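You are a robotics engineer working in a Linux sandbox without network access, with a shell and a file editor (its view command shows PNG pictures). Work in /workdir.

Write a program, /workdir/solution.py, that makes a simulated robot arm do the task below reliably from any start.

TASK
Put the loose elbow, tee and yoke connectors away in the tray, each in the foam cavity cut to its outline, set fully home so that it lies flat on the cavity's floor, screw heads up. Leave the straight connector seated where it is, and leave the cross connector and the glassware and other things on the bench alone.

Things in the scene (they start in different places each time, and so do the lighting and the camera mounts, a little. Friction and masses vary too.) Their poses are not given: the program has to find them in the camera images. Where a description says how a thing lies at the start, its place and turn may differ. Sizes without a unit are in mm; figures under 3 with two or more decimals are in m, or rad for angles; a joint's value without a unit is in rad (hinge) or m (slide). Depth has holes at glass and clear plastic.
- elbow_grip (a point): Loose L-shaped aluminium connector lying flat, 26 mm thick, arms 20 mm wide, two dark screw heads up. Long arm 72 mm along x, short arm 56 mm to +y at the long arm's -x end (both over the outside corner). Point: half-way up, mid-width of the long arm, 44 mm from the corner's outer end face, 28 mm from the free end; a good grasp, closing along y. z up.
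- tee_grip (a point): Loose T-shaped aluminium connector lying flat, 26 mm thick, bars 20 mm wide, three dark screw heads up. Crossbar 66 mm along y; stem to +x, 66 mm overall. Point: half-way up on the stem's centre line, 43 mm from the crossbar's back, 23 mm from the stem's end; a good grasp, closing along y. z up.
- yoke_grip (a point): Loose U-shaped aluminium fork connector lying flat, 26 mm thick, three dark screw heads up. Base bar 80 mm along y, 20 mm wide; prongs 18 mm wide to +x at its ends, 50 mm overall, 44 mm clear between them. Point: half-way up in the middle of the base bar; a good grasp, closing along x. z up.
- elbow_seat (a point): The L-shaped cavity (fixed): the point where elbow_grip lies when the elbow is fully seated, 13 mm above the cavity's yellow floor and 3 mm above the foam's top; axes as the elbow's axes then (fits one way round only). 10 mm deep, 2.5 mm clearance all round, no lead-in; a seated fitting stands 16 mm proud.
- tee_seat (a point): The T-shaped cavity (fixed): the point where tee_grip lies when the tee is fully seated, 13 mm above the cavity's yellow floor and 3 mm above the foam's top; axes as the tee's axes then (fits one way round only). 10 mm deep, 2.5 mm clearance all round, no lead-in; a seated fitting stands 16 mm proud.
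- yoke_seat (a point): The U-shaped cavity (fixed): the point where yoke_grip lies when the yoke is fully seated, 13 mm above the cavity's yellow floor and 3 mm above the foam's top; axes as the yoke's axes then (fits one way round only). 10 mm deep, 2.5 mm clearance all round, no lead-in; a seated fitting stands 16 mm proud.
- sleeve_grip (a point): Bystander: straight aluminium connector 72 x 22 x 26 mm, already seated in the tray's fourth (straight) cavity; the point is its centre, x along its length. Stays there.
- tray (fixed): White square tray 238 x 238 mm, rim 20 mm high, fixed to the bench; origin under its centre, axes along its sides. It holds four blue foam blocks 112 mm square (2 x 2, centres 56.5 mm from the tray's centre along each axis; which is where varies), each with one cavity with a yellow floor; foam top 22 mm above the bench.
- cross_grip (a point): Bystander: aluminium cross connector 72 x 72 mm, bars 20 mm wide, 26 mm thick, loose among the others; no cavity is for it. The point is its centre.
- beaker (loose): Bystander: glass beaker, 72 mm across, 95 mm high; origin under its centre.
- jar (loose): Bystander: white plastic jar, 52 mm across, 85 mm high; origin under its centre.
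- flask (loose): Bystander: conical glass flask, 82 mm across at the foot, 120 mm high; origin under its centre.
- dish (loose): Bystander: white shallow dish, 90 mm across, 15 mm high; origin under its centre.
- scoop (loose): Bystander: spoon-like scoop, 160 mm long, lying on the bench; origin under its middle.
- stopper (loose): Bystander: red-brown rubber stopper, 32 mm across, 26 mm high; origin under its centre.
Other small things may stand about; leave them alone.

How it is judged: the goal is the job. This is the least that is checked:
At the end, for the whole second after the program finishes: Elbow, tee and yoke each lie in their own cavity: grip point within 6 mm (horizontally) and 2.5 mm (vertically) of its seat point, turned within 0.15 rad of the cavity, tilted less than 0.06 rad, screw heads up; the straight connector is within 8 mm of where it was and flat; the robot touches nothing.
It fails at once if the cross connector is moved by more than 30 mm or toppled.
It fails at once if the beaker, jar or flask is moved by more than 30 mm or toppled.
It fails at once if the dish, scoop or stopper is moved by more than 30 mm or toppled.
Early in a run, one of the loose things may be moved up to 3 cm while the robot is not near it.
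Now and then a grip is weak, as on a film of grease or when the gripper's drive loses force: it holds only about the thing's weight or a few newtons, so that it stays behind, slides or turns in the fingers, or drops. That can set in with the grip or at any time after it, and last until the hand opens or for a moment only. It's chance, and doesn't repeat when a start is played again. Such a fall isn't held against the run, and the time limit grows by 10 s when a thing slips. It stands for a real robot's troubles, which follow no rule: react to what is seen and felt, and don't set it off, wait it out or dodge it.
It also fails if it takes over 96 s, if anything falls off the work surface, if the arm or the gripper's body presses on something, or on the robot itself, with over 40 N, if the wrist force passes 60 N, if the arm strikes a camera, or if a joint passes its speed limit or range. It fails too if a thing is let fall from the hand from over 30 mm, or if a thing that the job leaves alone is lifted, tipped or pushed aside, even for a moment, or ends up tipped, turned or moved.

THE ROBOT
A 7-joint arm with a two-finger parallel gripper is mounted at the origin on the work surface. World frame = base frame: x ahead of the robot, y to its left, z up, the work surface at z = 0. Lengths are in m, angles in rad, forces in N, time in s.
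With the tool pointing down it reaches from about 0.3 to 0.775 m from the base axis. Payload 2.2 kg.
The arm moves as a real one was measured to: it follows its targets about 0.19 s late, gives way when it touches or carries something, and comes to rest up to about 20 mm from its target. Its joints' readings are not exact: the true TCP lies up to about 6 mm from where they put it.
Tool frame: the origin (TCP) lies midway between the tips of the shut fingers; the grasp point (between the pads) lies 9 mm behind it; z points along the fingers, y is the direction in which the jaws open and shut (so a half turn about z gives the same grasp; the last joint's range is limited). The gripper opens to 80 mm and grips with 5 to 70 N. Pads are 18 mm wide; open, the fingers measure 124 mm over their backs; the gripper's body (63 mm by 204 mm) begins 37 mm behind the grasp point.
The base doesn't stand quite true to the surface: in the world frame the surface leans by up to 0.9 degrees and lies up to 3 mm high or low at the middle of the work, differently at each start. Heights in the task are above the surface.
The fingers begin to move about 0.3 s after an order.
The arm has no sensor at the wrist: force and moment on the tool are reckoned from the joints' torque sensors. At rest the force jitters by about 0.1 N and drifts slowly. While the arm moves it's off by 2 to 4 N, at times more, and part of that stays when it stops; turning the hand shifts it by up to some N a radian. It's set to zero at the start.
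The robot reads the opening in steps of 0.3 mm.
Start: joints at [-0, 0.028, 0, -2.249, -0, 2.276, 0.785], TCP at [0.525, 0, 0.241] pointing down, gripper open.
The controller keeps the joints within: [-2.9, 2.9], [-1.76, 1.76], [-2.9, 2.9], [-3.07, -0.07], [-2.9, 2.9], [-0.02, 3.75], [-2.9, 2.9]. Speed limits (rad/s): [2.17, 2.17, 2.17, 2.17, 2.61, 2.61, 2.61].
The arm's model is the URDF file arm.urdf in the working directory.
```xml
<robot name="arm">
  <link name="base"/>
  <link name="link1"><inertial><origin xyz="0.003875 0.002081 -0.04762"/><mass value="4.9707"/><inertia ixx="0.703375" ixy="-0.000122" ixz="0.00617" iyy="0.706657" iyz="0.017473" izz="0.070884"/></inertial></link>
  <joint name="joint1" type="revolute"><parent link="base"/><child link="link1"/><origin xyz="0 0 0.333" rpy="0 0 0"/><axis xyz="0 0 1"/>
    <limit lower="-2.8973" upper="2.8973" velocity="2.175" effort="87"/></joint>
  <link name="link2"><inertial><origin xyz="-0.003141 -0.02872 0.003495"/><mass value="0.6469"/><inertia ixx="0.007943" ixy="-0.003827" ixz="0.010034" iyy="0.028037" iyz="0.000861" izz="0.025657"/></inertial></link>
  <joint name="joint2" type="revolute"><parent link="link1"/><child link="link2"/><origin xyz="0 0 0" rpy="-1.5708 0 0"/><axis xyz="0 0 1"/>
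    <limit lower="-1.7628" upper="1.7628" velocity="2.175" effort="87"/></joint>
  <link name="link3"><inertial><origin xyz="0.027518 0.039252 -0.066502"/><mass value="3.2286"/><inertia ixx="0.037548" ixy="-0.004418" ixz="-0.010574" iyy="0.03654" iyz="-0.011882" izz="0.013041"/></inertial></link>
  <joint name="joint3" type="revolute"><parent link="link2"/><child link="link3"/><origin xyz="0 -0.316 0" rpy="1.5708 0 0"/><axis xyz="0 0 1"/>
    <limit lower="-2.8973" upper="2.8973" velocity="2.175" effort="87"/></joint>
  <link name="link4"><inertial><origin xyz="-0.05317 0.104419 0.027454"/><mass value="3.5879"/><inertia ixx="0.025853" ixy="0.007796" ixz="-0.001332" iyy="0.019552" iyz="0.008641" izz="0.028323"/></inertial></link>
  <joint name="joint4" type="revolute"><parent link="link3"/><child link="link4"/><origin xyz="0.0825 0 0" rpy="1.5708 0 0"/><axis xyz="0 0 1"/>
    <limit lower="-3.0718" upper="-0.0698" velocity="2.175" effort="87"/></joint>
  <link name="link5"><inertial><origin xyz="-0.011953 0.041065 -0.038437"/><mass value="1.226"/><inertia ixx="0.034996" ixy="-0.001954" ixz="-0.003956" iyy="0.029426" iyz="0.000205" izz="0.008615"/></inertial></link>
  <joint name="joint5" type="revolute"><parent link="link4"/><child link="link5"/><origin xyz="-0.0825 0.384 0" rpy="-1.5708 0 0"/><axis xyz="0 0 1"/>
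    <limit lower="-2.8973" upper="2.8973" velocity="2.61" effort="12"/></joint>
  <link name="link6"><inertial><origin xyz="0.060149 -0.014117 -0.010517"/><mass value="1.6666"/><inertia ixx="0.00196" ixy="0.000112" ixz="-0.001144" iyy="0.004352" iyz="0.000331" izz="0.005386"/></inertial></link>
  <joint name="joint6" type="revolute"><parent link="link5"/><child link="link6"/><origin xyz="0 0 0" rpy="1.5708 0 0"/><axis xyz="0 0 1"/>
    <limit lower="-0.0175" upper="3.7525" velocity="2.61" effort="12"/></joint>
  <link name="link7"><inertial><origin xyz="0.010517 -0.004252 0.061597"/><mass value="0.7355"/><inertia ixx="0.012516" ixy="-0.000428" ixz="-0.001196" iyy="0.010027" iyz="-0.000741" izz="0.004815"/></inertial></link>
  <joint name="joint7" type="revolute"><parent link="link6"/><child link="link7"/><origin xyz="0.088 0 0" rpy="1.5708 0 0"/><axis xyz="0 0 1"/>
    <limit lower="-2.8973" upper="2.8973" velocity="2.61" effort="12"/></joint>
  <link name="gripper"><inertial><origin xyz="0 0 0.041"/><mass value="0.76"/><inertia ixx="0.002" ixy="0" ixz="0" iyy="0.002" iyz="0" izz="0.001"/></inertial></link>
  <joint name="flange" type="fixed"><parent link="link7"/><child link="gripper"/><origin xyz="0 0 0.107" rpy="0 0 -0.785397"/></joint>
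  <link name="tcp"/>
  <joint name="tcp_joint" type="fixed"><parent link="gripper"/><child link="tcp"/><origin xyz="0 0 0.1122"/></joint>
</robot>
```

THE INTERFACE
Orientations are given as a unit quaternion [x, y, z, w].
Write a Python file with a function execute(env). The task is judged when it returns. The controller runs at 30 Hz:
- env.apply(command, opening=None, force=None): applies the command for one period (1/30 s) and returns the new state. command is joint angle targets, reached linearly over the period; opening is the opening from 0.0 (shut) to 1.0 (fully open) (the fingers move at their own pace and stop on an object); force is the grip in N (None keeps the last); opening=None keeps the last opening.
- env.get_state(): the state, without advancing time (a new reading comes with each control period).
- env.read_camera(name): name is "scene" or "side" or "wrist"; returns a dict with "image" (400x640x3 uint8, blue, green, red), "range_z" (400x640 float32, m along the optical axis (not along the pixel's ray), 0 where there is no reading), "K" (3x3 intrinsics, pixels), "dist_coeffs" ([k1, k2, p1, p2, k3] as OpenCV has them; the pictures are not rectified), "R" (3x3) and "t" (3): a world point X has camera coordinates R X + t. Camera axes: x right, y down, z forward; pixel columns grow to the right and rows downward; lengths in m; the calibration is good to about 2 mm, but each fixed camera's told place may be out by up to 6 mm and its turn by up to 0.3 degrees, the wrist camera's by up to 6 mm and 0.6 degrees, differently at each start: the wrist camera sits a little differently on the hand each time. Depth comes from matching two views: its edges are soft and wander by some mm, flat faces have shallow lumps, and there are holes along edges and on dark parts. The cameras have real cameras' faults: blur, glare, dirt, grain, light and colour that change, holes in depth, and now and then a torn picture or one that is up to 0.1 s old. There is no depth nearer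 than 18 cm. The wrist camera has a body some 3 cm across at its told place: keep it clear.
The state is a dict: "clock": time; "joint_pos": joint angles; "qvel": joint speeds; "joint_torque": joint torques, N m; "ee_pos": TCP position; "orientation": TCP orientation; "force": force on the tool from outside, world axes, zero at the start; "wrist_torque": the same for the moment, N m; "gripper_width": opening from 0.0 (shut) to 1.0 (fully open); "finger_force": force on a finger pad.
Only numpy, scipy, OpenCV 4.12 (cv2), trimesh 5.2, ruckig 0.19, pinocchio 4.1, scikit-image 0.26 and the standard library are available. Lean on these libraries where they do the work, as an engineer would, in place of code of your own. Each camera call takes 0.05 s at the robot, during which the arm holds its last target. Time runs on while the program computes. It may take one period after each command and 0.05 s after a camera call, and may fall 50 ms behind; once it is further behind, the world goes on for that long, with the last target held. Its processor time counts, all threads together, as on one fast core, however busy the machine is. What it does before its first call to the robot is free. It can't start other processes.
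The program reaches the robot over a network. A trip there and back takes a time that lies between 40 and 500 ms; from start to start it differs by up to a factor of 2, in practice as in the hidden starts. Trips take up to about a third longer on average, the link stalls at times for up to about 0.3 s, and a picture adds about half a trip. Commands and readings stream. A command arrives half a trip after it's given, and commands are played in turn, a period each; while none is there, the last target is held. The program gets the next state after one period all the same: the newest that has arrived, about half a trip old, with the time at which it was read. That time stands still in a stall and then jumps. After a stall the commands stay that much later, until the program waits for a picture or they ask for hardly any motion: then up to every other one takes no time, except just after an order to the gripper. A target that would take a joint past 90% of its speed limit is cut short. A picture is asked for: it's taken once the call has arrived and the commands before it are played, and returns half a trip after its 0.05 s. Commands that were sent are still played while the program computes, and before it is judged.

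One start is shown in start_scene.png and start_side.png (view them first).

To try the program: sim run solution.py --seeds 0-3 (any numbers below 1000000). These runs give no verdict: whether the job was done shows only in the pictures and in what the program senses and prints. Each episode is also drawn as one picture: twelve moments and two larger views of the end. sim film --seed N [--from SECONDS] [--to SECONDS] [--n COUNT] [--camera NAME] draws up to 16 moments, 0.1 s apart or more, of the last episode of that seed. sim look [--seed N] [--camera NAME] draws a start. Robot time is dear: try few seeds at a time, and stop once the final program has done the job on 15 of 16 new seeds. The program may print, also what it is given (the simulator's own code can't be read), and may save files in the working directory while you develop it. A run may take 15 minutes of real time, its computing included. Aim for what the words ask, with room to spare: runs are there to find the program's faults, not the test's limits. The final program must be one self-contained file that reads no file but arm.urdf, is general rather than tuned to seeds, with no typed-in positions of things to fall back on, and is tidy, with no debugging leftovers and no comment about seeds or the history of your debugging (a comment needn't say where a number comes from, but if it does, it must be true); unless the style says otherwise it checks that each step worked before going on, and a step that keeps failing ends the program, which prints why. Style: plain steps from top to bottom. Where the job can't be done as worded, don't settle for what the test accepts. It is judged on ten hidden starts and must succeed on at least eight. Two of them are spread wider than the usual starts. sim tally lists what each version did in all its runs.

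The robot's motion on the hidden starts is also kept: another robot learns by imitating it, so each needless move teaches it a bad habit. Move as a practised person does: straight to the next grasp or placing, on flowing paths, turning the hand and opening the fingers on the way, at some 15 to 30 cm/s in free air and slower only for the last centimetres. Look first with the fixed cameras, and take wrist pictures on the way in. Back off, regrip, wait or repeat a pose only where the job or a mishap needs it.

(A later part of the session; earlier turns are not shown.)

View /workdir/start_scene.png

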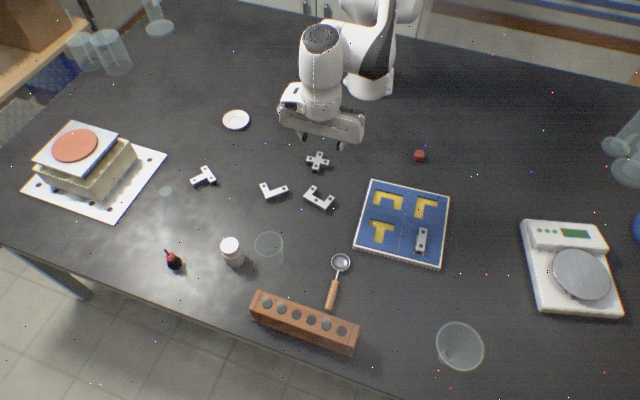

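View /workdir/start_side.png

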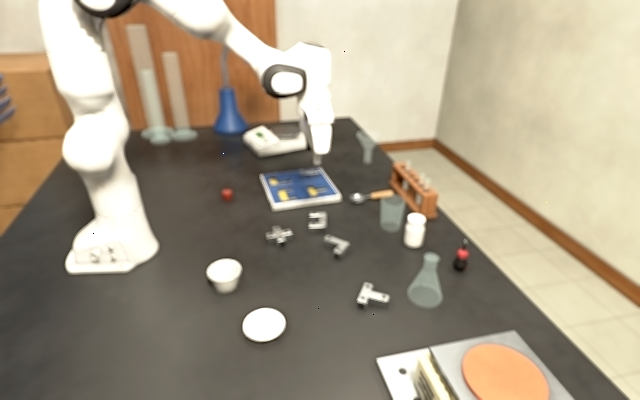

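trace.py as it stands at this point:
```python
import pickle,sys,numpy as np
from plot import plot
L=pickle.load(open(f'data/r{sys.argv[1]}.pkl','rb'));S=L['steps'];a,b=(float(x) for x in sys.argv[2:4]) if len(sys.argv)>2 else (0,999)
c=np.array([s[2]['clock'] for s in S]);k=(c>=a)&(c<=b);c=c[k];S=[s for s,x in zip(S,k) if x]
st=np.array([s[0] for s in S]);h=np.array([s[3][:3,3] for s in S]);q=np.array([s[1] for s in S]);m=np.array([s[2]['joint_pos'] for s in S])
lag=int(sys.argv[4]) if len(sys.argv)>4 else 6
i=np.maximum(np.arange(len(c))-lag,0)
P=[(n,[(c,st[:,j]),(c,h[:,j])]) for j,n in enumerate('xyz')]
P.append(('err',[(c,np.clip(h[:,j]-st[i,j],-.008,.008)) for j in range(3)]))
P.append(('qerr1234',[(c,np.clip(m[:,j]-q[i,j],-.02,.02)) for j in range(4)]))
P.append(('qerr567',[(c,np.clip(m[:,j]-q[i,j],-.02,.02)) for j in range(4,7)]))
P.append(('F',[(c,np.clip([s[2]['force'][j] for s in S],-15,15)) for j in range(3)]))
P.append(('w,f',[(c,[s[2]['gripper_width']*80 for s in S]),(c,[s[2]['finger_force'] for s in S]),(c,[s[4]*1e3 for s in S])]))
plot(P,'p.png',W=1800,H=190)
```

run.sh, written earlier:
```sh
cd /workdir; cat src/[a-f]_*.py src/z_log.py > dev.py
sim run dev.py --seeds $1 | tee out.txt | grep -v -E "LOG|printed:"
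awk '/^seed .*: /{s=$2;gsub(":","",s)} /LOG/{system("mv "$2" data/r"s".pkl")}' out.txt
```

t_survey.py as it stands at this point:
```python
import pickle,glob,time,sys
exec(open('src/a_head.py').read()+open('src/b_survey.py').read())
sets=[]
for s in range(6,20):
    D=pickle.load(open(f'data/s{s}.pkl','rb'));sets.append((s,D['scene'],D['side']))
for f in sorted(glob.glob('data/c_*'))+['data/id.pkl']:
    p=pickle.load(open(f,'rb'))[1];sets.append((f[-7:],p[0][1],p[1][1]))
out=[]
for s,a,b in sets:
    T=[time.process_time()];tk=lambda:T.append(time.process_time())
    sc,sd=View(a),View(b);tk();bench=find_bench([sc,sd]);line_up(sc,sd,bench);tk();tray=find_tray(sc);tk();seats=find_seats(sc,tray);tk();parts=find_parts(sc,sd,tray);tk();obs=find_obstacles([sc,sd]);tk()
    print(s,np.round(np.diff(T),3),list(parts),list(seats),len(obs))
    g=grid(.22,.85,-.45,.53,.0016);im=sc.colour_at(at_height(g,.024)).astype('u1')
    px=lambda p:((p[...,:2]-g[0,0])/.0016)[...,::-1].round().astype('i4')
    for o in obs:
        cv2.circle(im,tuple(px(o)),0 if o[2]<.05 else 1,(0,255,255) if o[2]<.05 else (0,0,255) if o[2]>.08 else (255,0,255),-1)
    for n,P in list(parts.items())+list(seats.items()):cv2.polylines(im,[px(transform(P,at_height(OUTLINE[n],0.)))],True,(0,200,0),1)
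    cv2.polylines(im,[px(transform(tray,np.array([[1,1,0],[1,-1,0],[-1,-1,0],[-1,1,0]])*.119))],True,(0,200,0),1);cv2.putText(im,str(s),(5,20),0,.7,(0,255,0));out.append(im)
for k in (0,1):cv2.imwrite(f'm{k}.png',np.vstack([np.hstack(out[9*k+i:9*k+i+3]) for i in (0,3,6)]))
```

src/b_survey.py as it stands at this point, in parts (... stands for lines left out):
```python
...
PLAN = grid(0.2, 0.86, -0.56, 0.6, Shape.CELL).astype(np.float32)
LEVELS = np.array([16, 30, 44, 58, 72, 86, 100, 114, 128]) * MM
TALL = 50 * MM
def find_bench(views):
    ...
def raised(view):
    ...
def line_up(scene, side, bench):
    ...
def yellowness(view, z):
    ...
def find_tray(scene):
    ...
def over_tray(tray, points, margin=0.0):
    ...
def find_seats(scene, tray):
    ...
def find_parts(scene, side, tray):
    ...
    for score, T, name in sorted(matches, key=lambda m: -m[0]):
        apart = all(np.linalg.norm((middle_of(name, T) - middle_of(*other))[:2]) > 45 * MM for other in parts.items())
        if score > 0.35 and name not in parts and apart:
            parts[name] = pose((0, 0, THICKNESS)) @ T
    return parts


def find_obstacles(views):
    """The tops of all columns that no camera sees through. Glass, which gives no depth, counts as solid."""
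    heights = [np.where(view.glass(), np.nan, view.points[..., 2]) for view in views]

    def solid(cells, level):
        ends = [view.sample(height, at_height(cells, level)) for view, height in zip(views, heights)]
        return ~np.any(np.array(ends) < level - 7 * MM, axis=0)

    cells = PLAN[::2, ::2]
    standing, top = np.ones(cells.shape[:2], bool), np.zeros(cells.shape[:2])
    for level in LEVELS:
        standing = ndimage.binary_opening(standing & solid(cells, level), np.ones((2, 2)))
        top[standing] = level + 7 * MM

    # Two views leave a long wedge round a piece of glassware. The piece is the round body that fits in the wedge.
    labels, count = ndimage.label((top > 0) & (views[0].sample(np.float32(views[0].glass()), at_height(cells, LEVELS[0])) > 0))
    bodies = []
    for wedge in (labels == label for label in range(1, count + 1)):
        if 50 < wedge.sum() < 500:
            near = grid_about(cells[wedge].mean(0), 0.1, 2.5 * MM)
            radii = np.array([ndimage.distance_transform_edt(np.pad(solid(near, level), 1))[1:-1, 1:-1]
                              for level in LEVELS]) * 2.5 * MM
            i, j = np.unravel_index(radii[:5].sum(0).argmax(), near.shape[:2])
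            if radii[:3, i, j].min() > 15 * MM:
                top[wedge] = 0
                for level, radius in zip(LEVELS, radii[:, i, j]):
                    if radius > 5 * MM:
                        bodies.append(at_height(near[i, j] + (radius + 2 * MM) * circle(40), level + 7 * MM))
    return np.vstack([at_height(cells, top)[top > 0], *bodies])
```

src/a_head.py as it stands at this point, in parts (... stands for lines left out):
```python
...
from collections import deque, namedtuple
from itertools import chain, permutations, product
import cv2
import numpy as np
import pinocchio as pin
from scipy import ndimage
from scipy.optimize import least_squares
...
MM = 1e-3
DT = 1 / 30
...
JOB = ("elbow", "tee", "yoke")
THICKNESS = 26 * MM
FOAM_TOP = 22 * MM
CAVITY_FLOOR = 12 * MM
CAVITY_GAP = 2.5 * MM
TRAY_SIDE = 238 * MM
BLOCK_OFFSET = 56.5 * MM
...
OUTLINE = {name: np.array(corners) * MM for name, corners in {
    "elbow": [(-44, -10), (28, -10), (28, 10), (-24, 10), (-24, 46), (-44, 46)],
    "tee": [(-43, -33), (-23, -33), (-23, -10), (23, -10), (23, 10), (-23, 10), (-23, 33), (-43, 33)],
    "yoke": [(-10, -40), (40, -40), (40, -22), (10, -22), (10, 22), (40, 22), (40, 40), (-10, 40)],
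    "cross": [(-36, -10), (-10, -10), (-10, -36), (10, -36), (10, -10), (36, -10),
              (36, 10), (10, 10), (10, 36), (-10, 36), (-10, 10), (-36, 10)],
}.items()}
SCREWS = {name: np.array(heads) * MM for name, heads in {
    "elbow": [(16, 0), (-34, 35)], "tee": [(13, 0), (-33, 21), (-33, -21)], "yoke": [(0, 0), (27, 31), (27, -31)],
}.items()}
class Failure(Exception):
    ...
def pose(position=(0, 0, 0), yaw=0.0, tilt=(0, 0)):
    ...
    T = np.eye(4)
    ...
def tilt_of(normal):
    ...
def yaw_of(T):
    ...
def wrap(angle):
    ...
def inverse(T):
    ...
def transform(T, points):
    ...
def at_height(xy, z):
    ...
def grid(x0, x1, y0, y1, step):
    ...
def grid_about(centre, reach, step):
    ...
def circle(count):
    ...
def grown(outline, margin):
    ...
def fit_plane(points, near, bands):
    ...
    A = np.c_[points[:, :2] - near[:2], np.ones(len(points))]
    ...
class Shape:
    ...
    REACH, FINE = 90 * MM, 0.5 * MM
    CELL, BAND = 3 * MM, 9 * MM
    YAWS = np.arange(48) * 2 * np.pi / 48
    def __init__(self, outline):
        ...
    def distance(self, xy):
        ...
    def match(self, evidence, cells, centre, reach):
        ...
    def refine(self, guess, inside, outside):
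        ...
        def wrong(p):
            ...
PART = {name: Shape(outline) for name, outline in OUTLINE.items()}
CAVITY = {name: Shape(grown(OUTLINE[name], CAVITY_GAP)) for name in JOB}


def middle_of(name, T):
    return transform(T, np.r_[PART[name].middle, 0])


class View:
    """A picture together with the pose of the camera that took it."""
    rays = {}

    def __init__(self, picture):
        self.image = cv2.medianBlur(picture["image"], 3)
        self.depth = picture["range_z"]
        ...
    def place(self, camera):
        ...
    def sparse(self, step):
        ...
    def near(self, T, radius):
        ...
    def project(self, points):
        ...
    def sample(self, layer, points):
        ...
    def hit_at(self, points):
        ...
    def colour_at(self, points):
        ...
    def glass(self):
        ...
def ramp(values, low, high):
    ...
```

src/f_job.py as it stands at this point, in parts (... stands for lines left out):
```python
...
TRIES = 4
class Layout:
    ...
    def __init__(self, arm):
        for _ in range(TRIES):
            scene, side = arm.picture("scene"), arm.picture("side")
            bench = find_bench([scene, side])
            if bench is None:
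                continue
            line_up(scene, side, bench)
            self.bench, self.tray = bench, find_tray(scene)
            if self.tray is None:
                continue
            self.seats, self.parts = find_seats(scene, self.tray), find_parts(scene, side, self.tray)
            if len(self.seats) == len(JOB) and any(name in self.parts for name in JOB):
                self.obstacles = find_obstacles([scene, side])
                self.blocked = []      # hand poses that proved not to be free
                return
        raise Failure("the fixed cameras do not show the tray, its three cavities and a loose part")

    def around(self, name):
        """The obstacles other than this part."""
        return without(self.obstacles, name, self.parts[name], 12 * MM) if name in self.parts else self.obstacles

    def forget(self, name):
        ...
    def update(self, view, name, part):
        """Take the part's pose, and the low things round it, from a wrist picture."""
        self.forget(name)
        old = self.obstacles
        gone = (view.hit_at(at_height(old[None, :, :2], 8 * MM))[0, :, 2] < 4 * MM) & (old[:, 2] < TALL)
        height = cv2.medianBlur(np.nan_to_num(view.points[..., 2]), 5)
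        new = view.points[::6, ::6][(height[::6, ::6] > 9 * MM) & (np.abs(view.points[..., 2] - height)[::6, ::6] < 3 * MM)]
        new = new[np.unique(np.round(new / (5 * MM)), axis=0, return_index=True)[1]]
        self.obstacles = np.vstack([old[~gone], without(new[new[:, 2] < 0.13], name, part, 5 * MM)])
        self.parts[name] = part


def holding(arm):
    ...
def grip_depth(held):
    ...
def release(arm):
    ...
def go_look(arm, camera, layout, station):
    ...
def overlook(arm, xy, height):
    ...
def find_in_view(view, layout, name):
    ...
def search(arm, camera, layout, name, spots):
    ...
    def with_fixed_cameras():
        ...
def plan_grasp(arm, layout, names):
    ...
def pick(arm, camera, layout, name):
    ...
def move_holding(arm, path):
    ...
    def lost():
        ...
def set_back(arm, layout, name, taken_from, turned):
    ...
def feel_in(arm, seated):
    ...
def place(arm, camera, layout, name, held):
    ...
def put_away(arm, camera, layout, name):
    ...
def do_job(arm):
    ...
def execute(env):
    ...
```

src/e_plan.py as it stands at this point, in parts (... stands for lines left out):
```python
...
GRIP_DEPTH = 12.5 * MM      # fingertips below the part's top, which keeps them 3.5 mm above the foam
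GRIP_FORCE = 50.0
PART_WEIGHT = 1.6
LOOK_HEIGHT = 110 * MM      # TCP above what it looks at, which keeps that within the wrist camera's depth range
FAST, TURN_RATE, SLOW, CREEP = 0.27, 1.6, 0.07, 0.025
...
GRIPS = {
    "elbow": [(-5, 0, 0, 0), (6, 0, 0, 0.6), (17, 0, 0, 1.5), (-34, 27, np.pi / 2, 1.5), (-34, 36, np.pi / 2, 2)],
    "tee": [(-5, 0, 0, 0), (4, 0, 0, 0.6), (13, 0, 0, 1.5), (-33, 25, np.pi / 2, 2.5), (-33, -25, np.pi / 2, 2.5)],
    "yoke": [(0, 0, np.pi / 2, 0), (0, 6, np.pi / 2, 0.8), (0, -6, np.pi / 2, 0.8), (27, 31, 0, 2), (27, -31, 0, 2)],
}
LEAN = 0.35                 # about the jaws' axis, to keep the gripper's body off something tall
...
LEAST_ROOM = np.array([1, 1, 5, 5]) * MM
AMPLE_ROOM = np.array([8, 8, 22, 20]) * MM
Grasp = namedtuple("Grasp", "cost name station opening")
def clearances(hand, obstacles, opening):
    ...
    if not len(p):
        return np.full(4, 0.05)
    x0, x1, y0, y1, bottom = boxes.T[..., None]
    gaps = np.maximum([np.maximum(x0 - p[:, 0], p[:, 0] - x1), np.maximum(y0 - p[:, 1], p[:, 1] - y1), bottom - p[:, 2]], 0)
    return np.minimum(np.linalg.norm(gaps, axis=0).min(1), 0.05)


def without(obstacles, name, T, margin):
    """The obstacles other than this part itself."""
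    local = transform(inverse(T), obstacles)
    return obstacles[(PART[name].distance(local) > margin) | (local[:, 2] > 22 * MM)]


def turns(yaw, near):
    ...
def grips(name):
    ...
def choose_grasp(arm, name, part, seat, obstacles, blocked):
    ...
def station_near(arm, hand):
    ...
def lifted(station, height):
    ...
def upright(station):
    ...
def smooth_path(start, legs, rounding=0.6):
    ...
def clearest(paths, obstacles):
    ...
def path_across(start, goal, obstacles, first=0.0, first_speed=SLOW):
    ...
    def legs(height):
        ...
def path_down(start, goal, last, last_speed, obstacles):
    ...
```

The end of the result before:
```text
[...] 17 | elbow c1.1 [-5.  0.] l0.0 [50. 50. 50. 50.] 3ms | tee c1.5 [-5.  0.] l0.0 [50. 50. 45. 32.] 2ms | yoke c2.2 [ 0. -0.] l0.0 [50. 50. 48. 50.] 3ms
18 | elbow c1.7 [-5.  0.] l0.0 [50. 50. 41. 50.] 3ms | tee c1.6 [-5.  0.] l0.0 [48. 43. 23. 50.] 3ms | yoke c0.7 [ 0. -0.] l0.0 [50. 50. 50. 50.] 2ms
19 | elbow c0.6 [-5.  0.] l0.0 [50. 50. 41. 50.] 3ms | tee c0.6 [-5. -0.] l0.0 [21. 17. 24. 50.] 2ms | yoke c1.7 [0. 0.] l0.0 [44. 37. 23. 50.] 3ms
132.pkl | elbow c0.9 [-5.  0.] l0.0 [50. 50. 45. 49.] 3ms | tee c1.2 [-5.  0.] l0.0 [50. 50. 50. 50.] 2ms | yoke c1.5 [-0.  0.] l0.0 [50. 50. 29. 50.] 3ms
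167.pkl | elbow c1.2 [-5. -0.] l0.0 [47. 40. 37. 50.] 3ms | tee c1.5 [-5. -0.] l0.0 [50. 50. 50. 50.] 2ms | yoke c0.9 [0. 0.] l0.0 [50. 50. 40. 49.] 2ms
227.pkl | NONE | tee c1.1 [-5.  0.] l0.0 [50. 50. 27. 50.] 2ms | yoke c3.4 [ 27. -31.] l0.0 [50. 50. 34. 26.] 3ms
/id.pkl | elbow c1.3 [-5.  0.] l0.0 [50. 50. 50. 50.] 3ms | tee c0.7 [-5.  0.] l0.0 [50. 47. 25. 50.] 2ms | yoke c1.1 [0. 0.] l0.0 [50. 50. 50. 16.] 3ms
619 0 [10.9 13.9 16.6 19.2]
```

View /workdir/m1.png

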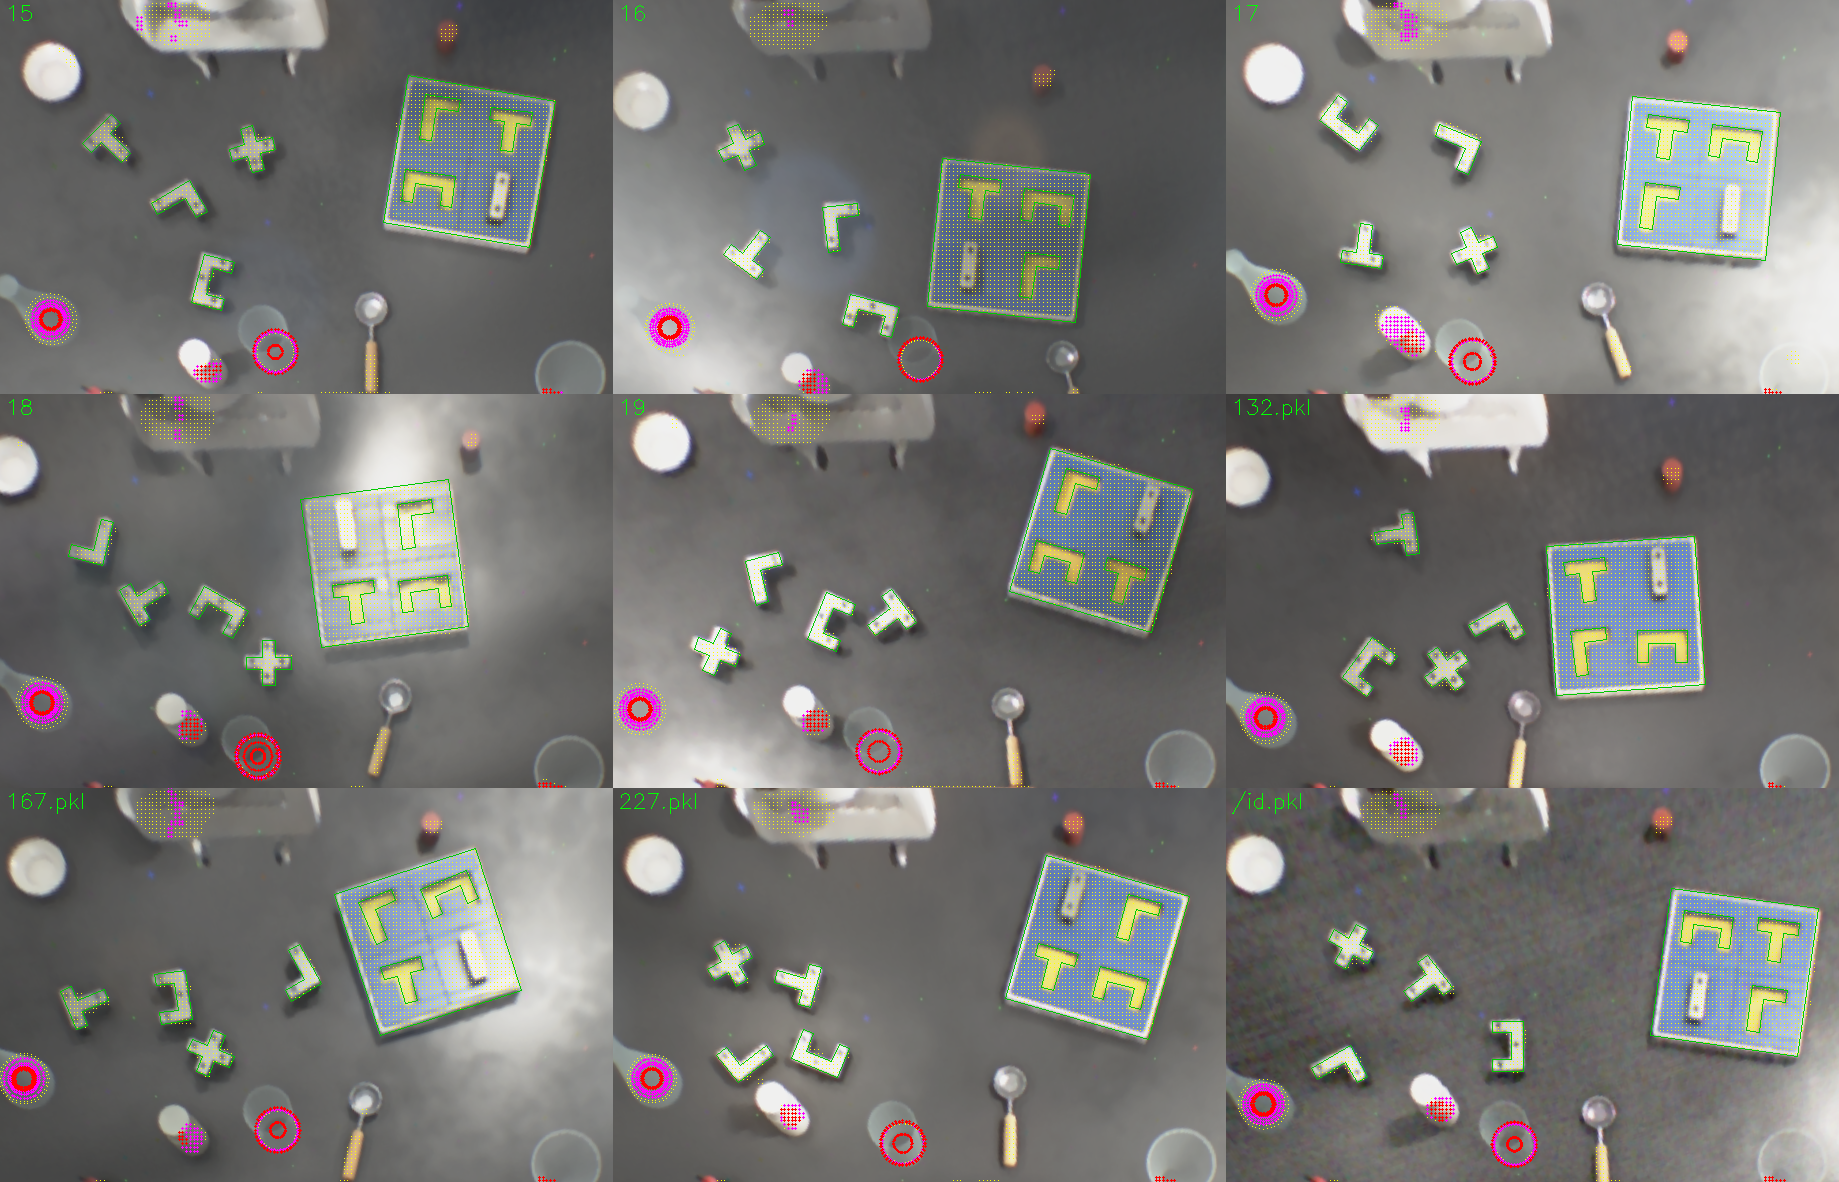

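```bash
cd /workdir; export OMP_NUM_THREADS=1 OPENBLAS_NUM_THREADS=1; cat > ed.py <<'E'
def sub(f,*pairs):
    s=open(f).read()
    for a,b in pairs:
        assert a in s,(f,a)
        s=s.replace(a,b)
    open(f,'w').write(s)
def between(f,a,b,new):
    s=open(f).read();i=s.index(a);j=s.index(b,i) if b else len(s);open(f,'w').write(s[:i]+new+s[j:])
E
python - <<'E'
from ed import *
sub('src/b_survey.py',("def find_obstacles(views):","def find_obstacles(views, parts):"),("""    return np.vstack([at_height(cells, top)[top > 0], *bodies])""","""
    # The connectors' outlines are known better than their columns.
    for name, part in parts.items():
        top[(PART[name].distance(transform(inverse(part), at_height(cells, 0.0))) < 25 * MM) & (top < 70 * MM)] = 0
        bodies.append(top_face(name, part))
    return np.vstack([at_height(cells, top)[top > 0], *bodies])"""))
sub('src/a_head.py',("class View:",'''def top_face(name, T):
    """Points all over a part's top face."""
    cells = grid_about((0, 0), 48 * MM, 4 * MM)
    return transform(T, at_height(cells[PART[name].distance(cells) < 1 * MM], 0.0))


class View:'''))
sub('src/f_job.py',("find_obstacles([scene, side])","find_obstacles([scene, side], self.parts)"),("self.parts[name], 12 * MM)","self.parts[name], 5 * MM)"),("np.vstack([old[~gone], without(new[new[:, 2] < 0.13], name, part, 5 * MM)])","np.vstack([old[~gone], new[new[:, 2] < 0.13], top_face(name, part)])"))
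sub('src/e_plan.py',("def without(obstacles, name, T, margin):","def without(obstacles, name, T):"),("> margin) | (local[:, 2] > 22 * MM)","> 6 * MM) | (local[:, 2] > 15 * MM)"))
sub('src/f_job.py',("self.parts[name], 5 * MM)","self.parts[name])"))
sub('t_survey.py',("find_obstacles([sc,sd])","find_obstacles([sc,sd],parts)"))
E
python t_plan.py; bash run.sh 2,6,10,14
```

```text
6 | elbow c6.3 [-3.5  0. ] l0.3 [21. 23. 15. 45.] 6ms | tee c5.5 [-33. -25.] l0.0 [50. 50. 13. 19.] 4ms | yoke c1.0 [ 0. -0.] l0.0 [50. 50. 18. 50.] 2ms
7 | elbow c2.8 [-34.  27.] l0.0 [41. 39. 28. 34.] 3ms | tee c0.9 [-5. -0.] l0.0 [50. 50. 50. 50.] 2ms | yoke c1.5 [-0.  0.] l0.0 [50. 50. 50. 50.] 3ms
8 | elbow c0.7 [-5. -0.] l0.0 [23. 20. 34. 50.] 3ms | tee c1.5 [-5.  0.] l0.0 [50. 50. 37. 30.] 2ms | yoke c1.6 [0. 0.] l0.0 [50. 50. 34. 50.] 3ms
9 | elbow c1.3 [-5.  0.] l0.0 [50. 50. 34. 50.] 3ms | tee c1.3 [-5. -0.] l0.0 [50. 50. 48. 50.] 2ms | yoke c1.1 [0. 0.] l0.0 [50. 50. 48. 43.] 3ms
10 | elbow c1.3 [-5.  0.] l0.0 [50. 50. 50. 50.] 3ms | tee c0.8 [-5.  0.] l0.0 [50. 50. 36. 50.] 2ms | yoke c1.0 [0. 0.] l0.0 [50. 50. 27. 50.] 3ms
11 | elbow c1.3 [-5.  0.] l0.0 [50. 50. 50. 50.] 3ms | tee c0.6 [-5. -0.] l0.0 [50. 44. 34. 33.] 2ms | yoke c0.8 [ 0. -0.] l0.0 [50. 50. 44. 50.] 2ms
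12 | elbow c0.8 [-5.  0.] l0.0 [22. 16. 37. 50.] 3ms | tee c1.4 [-5.  0.] l0.0 [50. 50. 45. 50.] 2ms | yoke c2.1 [-0.  0.] l0.0 [50. 50. 19. 50.] 3ms
13 | elbow c0.9 [-5.  0.] l0.0 [47. 43. 39. 50.] 3ms | tee c1.3 [-5. -0.] l0.0 [47. 45. 39. 49.] 2ms | yoke c1.3 [0. 0.] l0.0 [14.  8. 33. 50.] 3ms
14 | elbow c1.7 [-5. -0.] l0.0 [50. 50. 39. 50.] 4ms | tee c0.4 [-5.  0.] l0.0 [50. 50. 50. 18.] 2ms | yoke c1.6 [0. 0.] l0.0 [50. 50. 36. 50.] 3ms
15 | elbow c0.8 [-5.  0.] l0.0 [50. 50. 34. 50.] 3ms | tee c0.9 [-5.  0.] l0.0 [50. 50. 50. 50.] 2ms | yoke c1.8 [-0.  0.] l0.0 [50. 50. 27. 50.] 3ms
16 | elbow c0.3 [-5.  0.] l0.0 [50. 50. 34. 50.] 2ms | tee c1.7 [-5. -0.] l0.0 [50. 50. 49. 50.] 3ms | yoke c0.7 [ 0. -0.] l0.0 [50. 47. 27. 26.] 2ms
17 | elbow c1.1 [-5.  0.] l0.0 [50. 50. 50. 50.] 3ms | tee c1.5 [-5.  0.] l0.0 [50. 50. 45. 32.] 3ms | yoke c2.2 [ 0. -0.] l0.0 [50. 50. 48. 50.] 3ms
18 | elbow c1.7 [-5.  0.] l0.0 [50. 46. 36. 50.] 4ms | tee c1.6 [-5.  0.] l0.0 [34. 29. 34. 50.] 3ms | yoke c0.7 [ 0. -0.] l0.0 [50. 50. 50. 50.] 2ms
19 | elbow c0.6 [-5.  0.] l0.0 [50. 50. 36. 50.] 3ms | tee c0.6 [-5. -0.] l0.0 [16. 11. 34. 50.] 2ms | yoke c1.7 [0. 0.] l0.0 [37. 29. 34. 50.] 3ms
132.pkl | elbow c0.9 [-5.  0.] l0.0 [50. 49. 45. 50.] 3ms | tee c1.2 [-5.  0.] l0.0 [50. 50. 50. 50.] 2ms | yoke c1.5 [-0.  0.] l0.0 [50. 50. 34. 50.] 3ms
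167.pkl | elbow c1.2 [-5. -0.] l0.0 [47. 40. 37. 50.] 3ms | tee c1.5 [-5. -0.] l0.0 [50. 50. 50. 50.] 2ms | yoke c0.9 [0. 0.] l0.0 [50. 49. 39. 50.] 2ms
227.pkl | NONE | tee c1.1 [-5.  0.] l0.0 [40. 33. 33. 50.] 2ms | yoke c3.4 [ 27. -31.] l0.0 [50. 49. 35. 26.] 4ms
/id.pkl | elbow c1.3 [-5.  0.] l0.0 [50. 50. 50. 50.] 3ms | tee c0.7 [-5.  0.] l0.0 [50. 46. 34. 50.] 2ms | yoke c1.1 [0. 0.] l0.0 [50. 50. 50. 16.] 3ms
631 0 [11.3 13.7 15.7 17.5]
seed 2: ran (26.76 s, 0.6 s of it while the program computed)
  peaks (forces smoothed over 0.04 s; joint_speed as a share of its limit): {'wrist_N': 6.14, 'joint_speed': 0.77}
      5.0 tee grip [ -4.8   0.  -12. ] err [-0.  -0.2  0.5 -1.7] moved [ 9. 21.] room [39. 32. 32. 50.] sw 0.0 ff 50
    The tee has slipped out of the fingers.
      9.5 tee grip [ -5.   -0.1 -12.2] err [-0.1 -0.   0.3 -0.7] moved [ 3. -1.] room [36. 29. 32. 50.] sw 0.0 ff 50
     12.2  inhand [-0.4  0.   0.  -1.3  2.5] hover err [-0.2  0.5 -0.3  4. ]
     14.3  release err [ 0.2 -0.1  4.  -2.3]
     19.3 yoke grip [ 28.  -30.5 -12.7] err [-1.2 -0.1 -0.2 -0.2] moved [ 3. -4.] room [44. 39. 34. 50.] sw 0.0 ff 50
     22.6  inhand [-0.7  0.5  0.1 -0.8  0.9] hover err [-0.4  0.5 -0.8 -8.7]
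     24.6  release err [ 0.6 -0.4  4.1  0.1]
    Stopped: no grasp of the elbow is within reach and clear of the things around.
seed 6: ran (34.98 s, 0.79 s of it while the program computed)
  peaks (forces smoothed over 0.04 s; joint_speed as a share of its limit): {'wrist_N': 7.66, 'joint_speed': 0.83}
      4.7 yoke grip [  0.2  -0.2 -12.1] err [ 0.1 -0.3  0.4 -2. ] moved [-4.  3.] room [50. 50. 50. 50.] sw 0.0 ff 50
      7.0  inhand [-0.6  0.2 -0.  -0.2  0.8] hover err [ 0.2  1.2 -0.8 -0.3]
      9.0  release err [ 0.3  0.5  4.2 -1.2]
     14.4 elbow grip [-3.2 -0.1 -9. ] err [-0.   0.3  0.1  0.2] moved [-20.  -8.] room [50. 50. 18. 50.] sw 0.0 ff 50
     17.7  inhand [-1.7 -0.2  0.2 -3.7 -5.4] hover err [ 0.1  1.1  0.  -6.4]
     20.0  release err [ 0.5 -0.1  2.6  0.8]
     25.8 tee grip [ 2.3 -0.3 -8.8] err [0.1 0.3 0.3 0.6] moved [-2.  2.] room [50. 50. 16. 50.] sw 0.0 ff 50
     28.7  inhand [  0.1   0.3  -0.8 -17.8 -13.3] hover err [-0.7  0.6 -0.5  7.3]
     31.0  release err [ 0.7 -0.1  4.3  1.1]
     33.5  final elbow z [37.2 38.1 39.3] valid 0.99 screws True
     33.5  final tee z [37.1 38.2 39.4] valid 0.99 screws True
     33.5  final yoke z [37.1 38.  39. ] valid 1.0 screws True
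    Elbow, tee and yoke are seated.
seed 10: ran (34.08 s, 0.79 s of it while the program computed)
  peaks (forces smoothed over 0.04 s; joint_speed as a share of its limit): {'wrist_N': 4.99, 'joint_speed': 0.76}
      5.2 tee grip [ -4.8  -0.3 -12. ] err [ 0.2 -0.3  0.5 -1.8] moved [ -5. -12.] room [50. 50. 39. 50.] sw 0.0 ff 50
      8.1  inhand [1.  0.5 0.3 0.7 0.7] hover err [ 0.7  0.9  0.1 -1.9]
     10.2  release err [ 0.9 -0.5  4.5 -0.3]
     15.1 yoke grip [ -0.8  -0.1 -12.3] err [-0.7 -0.4  0.2 -1. ] moved [-15.   1.] room [50. 50. 15. 50.] sw 0.0 ff 50
     17.8  inhand [-1.5  1.5 -0.3  6.2  3.6] hover err [ 0.9  1.1  0.1 -2.4]
     19.8  release err [ 0.8  0.4  4.1 -0.8]
     25.1 elbow grip [ -5.9  -0.5 -12.5] err [-0.9  0.4  0.  -0.4] moved [ -0. -10.] room [50. 50. 50. 50.] sw 0.0 ff 50
     27.9  inhand [-0.7  1.1  0.2 -3.6 22.3] hover err [-0.5  0.6 -0.   2.1]
     29.9  release err [-0.2 -0.   4.8 -1.1]
     32.6  final elbow z [36.8 38.  39. ] valid 0.98 screws True
     32.6  final tee z [37.  37.9 38.9] valid 1.0 screws True
     32.6  final yoke z [37.2 38.2 39.2] valid 1.0 screws True
    Elbow, tee and yoke are seated.
seed 14: ran (43.64 s, 0.83 s of it while the program computed)
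  peaks (forces smoothed over 0.04 s; joint_speed as a share of its limit): {'wrist_N': 6.53, 'joint_speed': 0.76}
      6.0 tee grip [ -6.1   0.5 -12.9] err [-1.1  0.4 -0.4 -0. ] moved [ 4. -2.] room [50. 50. 50. 50.] sw 0.0 ff 50
      8.5  inhand [-1.   0.1  0.1  1.4 -2.1] hover err [-0.4  0.2  0.4 -0.2]
     11.2  FEEL IN [-0.  -0.2  8.8 -0.7]
    The tee does not go down into its cavity.
     16.1  inhand [ -0.    0.2  -0.3  -4.4 118.7] hover err [-1.9 -0.2  2.3 -0.3]
     18.1  release err [ 0.2 -0.2  5.3 -0.7]
     23.4 yoke grip [  0.4  -0.2 -12.4] err [-0.5  0.1  0.1 -0.4] moved [-9.  4.] room [50. 50. 50. 50.] sw 0.0 ff 50
     26.6  inhand [-0.7  0.6 -0.1  0.8  3.1] hover err [-0.5  1.  -0.1 -9.1]
     28.6  release err [0.  0.2 3.9 0.2]
     33.9 elbow grip [ -5.3   0.2 -12.1] err [ 0.3 -0.2  0.4 -1. ] moved [-0.  4.] room [50. 50. 50. 50.] sw 0.0 ff 43
     37.4  inhand [-0.2  0.   0.  -0.6 -0.3] hover err [-0.5  0.4 -0.4  8.4]
     39.4  release err [-0.3  0.2  4.1 -0.1]
     42.2  final elbow z [36.8 38.1 39. ] valid 1.0 screws True
     42.2  final tee z [37.1 38.2 39.1] valid 0.99 screws True
     42.2  final yoke z [37.3 38.3 39.3] valid 0.97 screws True
    Elbow, tee and yoke are seated.
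seed 2 drawn, picture: /workdir/pics/film_34_2.png
seed 6 drawn, picture: /workdir/pics/film_34_6.png
seed 10 drawn, picture: /workdir/pics/film_34_10.png
seed 14 drawn, picture: /workdir/pics/film_34_14.png
4 run
```

```bash
cd /workdir; export OMP_NUM_THREADS=1 OPENBLAS_NUM_THREADS=1; python - <<'E'
s=open('t_room.py').read();s=s[:s.index("def show")]
exec(s)
for g,c in grips(n):print(g[:3,3]*1e3,round(yaw_of(g),1),round(g[0,2],1),round(g[1,2],1),clearances(lay.parts[n]@g,lay.around(n),OPENING)*1e3)
part=lay.parts[n];v=View(L['pics'][0][1]);v.place(inverse(lay.bench)@v.told)
g=grid_about(part[:2,3],.22,.0005);im=v.colour_at(at_height(g,0.)).astype('u1');px=lambda p:((p[...,:2]-g[0,0])/.0005)[...,::-1].round().astype('i4')
for o in lay.obstacles:cv2.putText(im,'%d'%round(o[2]*100),tuple(px(o)+[-3,3]),0,.27,(0,255,255) if o[2]<.05 else (0,0,255))
cv2.polylines(im,[px(transform(part@pose((-.034,.027,0),np.pi/2),np.array([[32,102,0],[32,-102,0],[-32,-102,0],[-32,102,0]])*MM))],True,(255,200,0),1)
cv2.polylines(im,[px(transform(part@pose((-.005,0,0)),np.array([[32,102,0],[32,-102,0],[-32,-102,0],[-32,102,0]])*MM))],True,(255,200,0),1)
cv2.imwrite('m.png',im)
o=lay.obstacles;o=o[(o[:,1]<-.3)&(o[:,1]>-.45)&(o[:,0]>.55)&(o[:,0]<.72)]
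for z in np.unique(o[:,2].round(3)):k=abs(o[:,2]-z)<1e-3;print(z,o[k,:2].mean(0)*1e3,np.ptp(o[k,0])*500)
E
python trace.py 14 7 19 7
```

View /workdir/m.png

View /workdir/p.png

```text
[ -5.   0. -12.] 0.0 0.0 0.0 [ 8. 10.  0. 50.]
[-7.  0. -9.] 0.0 0.3 0.0 [ 8. 18.  0. 22.]
[-3.  0. -9.] 0.0 -0.3 0.0 [ 6.  6.  0. 50.]
[ -5.   0. -12.] 3.1 0.0 0.0 [ 8. 10.  0. 46.]
[-3. -0. -9.] 3.1 -0.3 0.0 [ 6.  6.  0. 47.]
[-7.  0. -9.] 3.1 0.3 -0.0 [ 8. 18.  0. 42.]
[  6.   0. -12.] 0.0 0.0 0.0 [19. 19.  0. 50.]
[ 4.  0. -9.] 0.0 0.3 0.0 [19. 24.  0. 22.]
[ 8.  0. -9.] 0.0 -0.3 0.0 [17. 15.  0. 50.]
[  6.   0. -12.] 3.1 0.0 0.0 [19. 19.  0. 43.]
[ 8. -0. -9.] 3.1 -0.3 0.0 [17. 15.  0. 50.]
[ 4.  0. -9.] 3.1 0.3 -0.0 [19. 24.  0. 43.]
[ 17.   0. -12.] 0.0 0.0 0.0 [19. 18.  0. 50.]
[15.  0. -9.] 0.0 0.3 0.0 [16. 14.  0. 22.]
[19.  0. -9.] 0.0 -0.3 0.0 [19. 25.  0. 50.]
[ 17.   0. -12.] 3.1 0.0 0.0 [19. 18.  0. 42.]
[19. -0. -9.] 3.1 -0.3 0.0 [19. 25.  0. 49.]
[15.  0. -9.] 3.1 0.3 -0.0 [16. 14.  0. 44.]
[-34.  27. -12.] 1.6 0.0 0.0 [49. 41.  0. 49.]
[-34.  25.  -9.] 1.6 0.0 0.3 [48. 40.  0. 45.]
[-34.  29.  -9.] 1.6 -0.0 -0.3 [48. 46. 13. 50.]
[-34.  27. -12.] -1.6 0.0 0.0 [49. 41.  0.  9.]
[-34.  29.  -9.] -1.6 -0.0 -0.3 [48. 46. 13.  0.]
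[-34.  25.  -9.] -1.6 0.0 0.3 [48. 40.  0. 48.]
[-34.  36. -12.] 1.6 0.0 0.0 [45. 38.  0. 49.]
[-34.  34.  -9.] 1.6 0.0 0.3 [44. 36.  0. 46.]
[-34.  38.  -9.] 1.6 -0.0 -0.3 [45. 42.  7. 50.]
[-34.  36. -12.] -1.6 0.0 0.0 [45. 38.  0. 18.]
[-34.  38.  -9.] -1.6 -0.0 -0.3 [45. 42.  7.  0.]
[-34.  34.  -9.] -1.6 0.0 0.3 [44. 36.  0. 50.]
0.023 [ 678. -389.] 37.661158175603724
0.037 [ 684. -389.] 35.354160160315786
0.051 [ 684. -389.] 31.261749776799075
0.065 [ 684. -389.] 26.622144504490297
0.079 [ 684. -389.] 22.00000000000002
0.093 [ 684. -389.] 17.206906325745507
0.107 [ 684. -389.] 14.499999999999957
0.121 [ 684. -389.] 14.499999999999957
0.135 [ 684. -389.] 15.462912017836228
```

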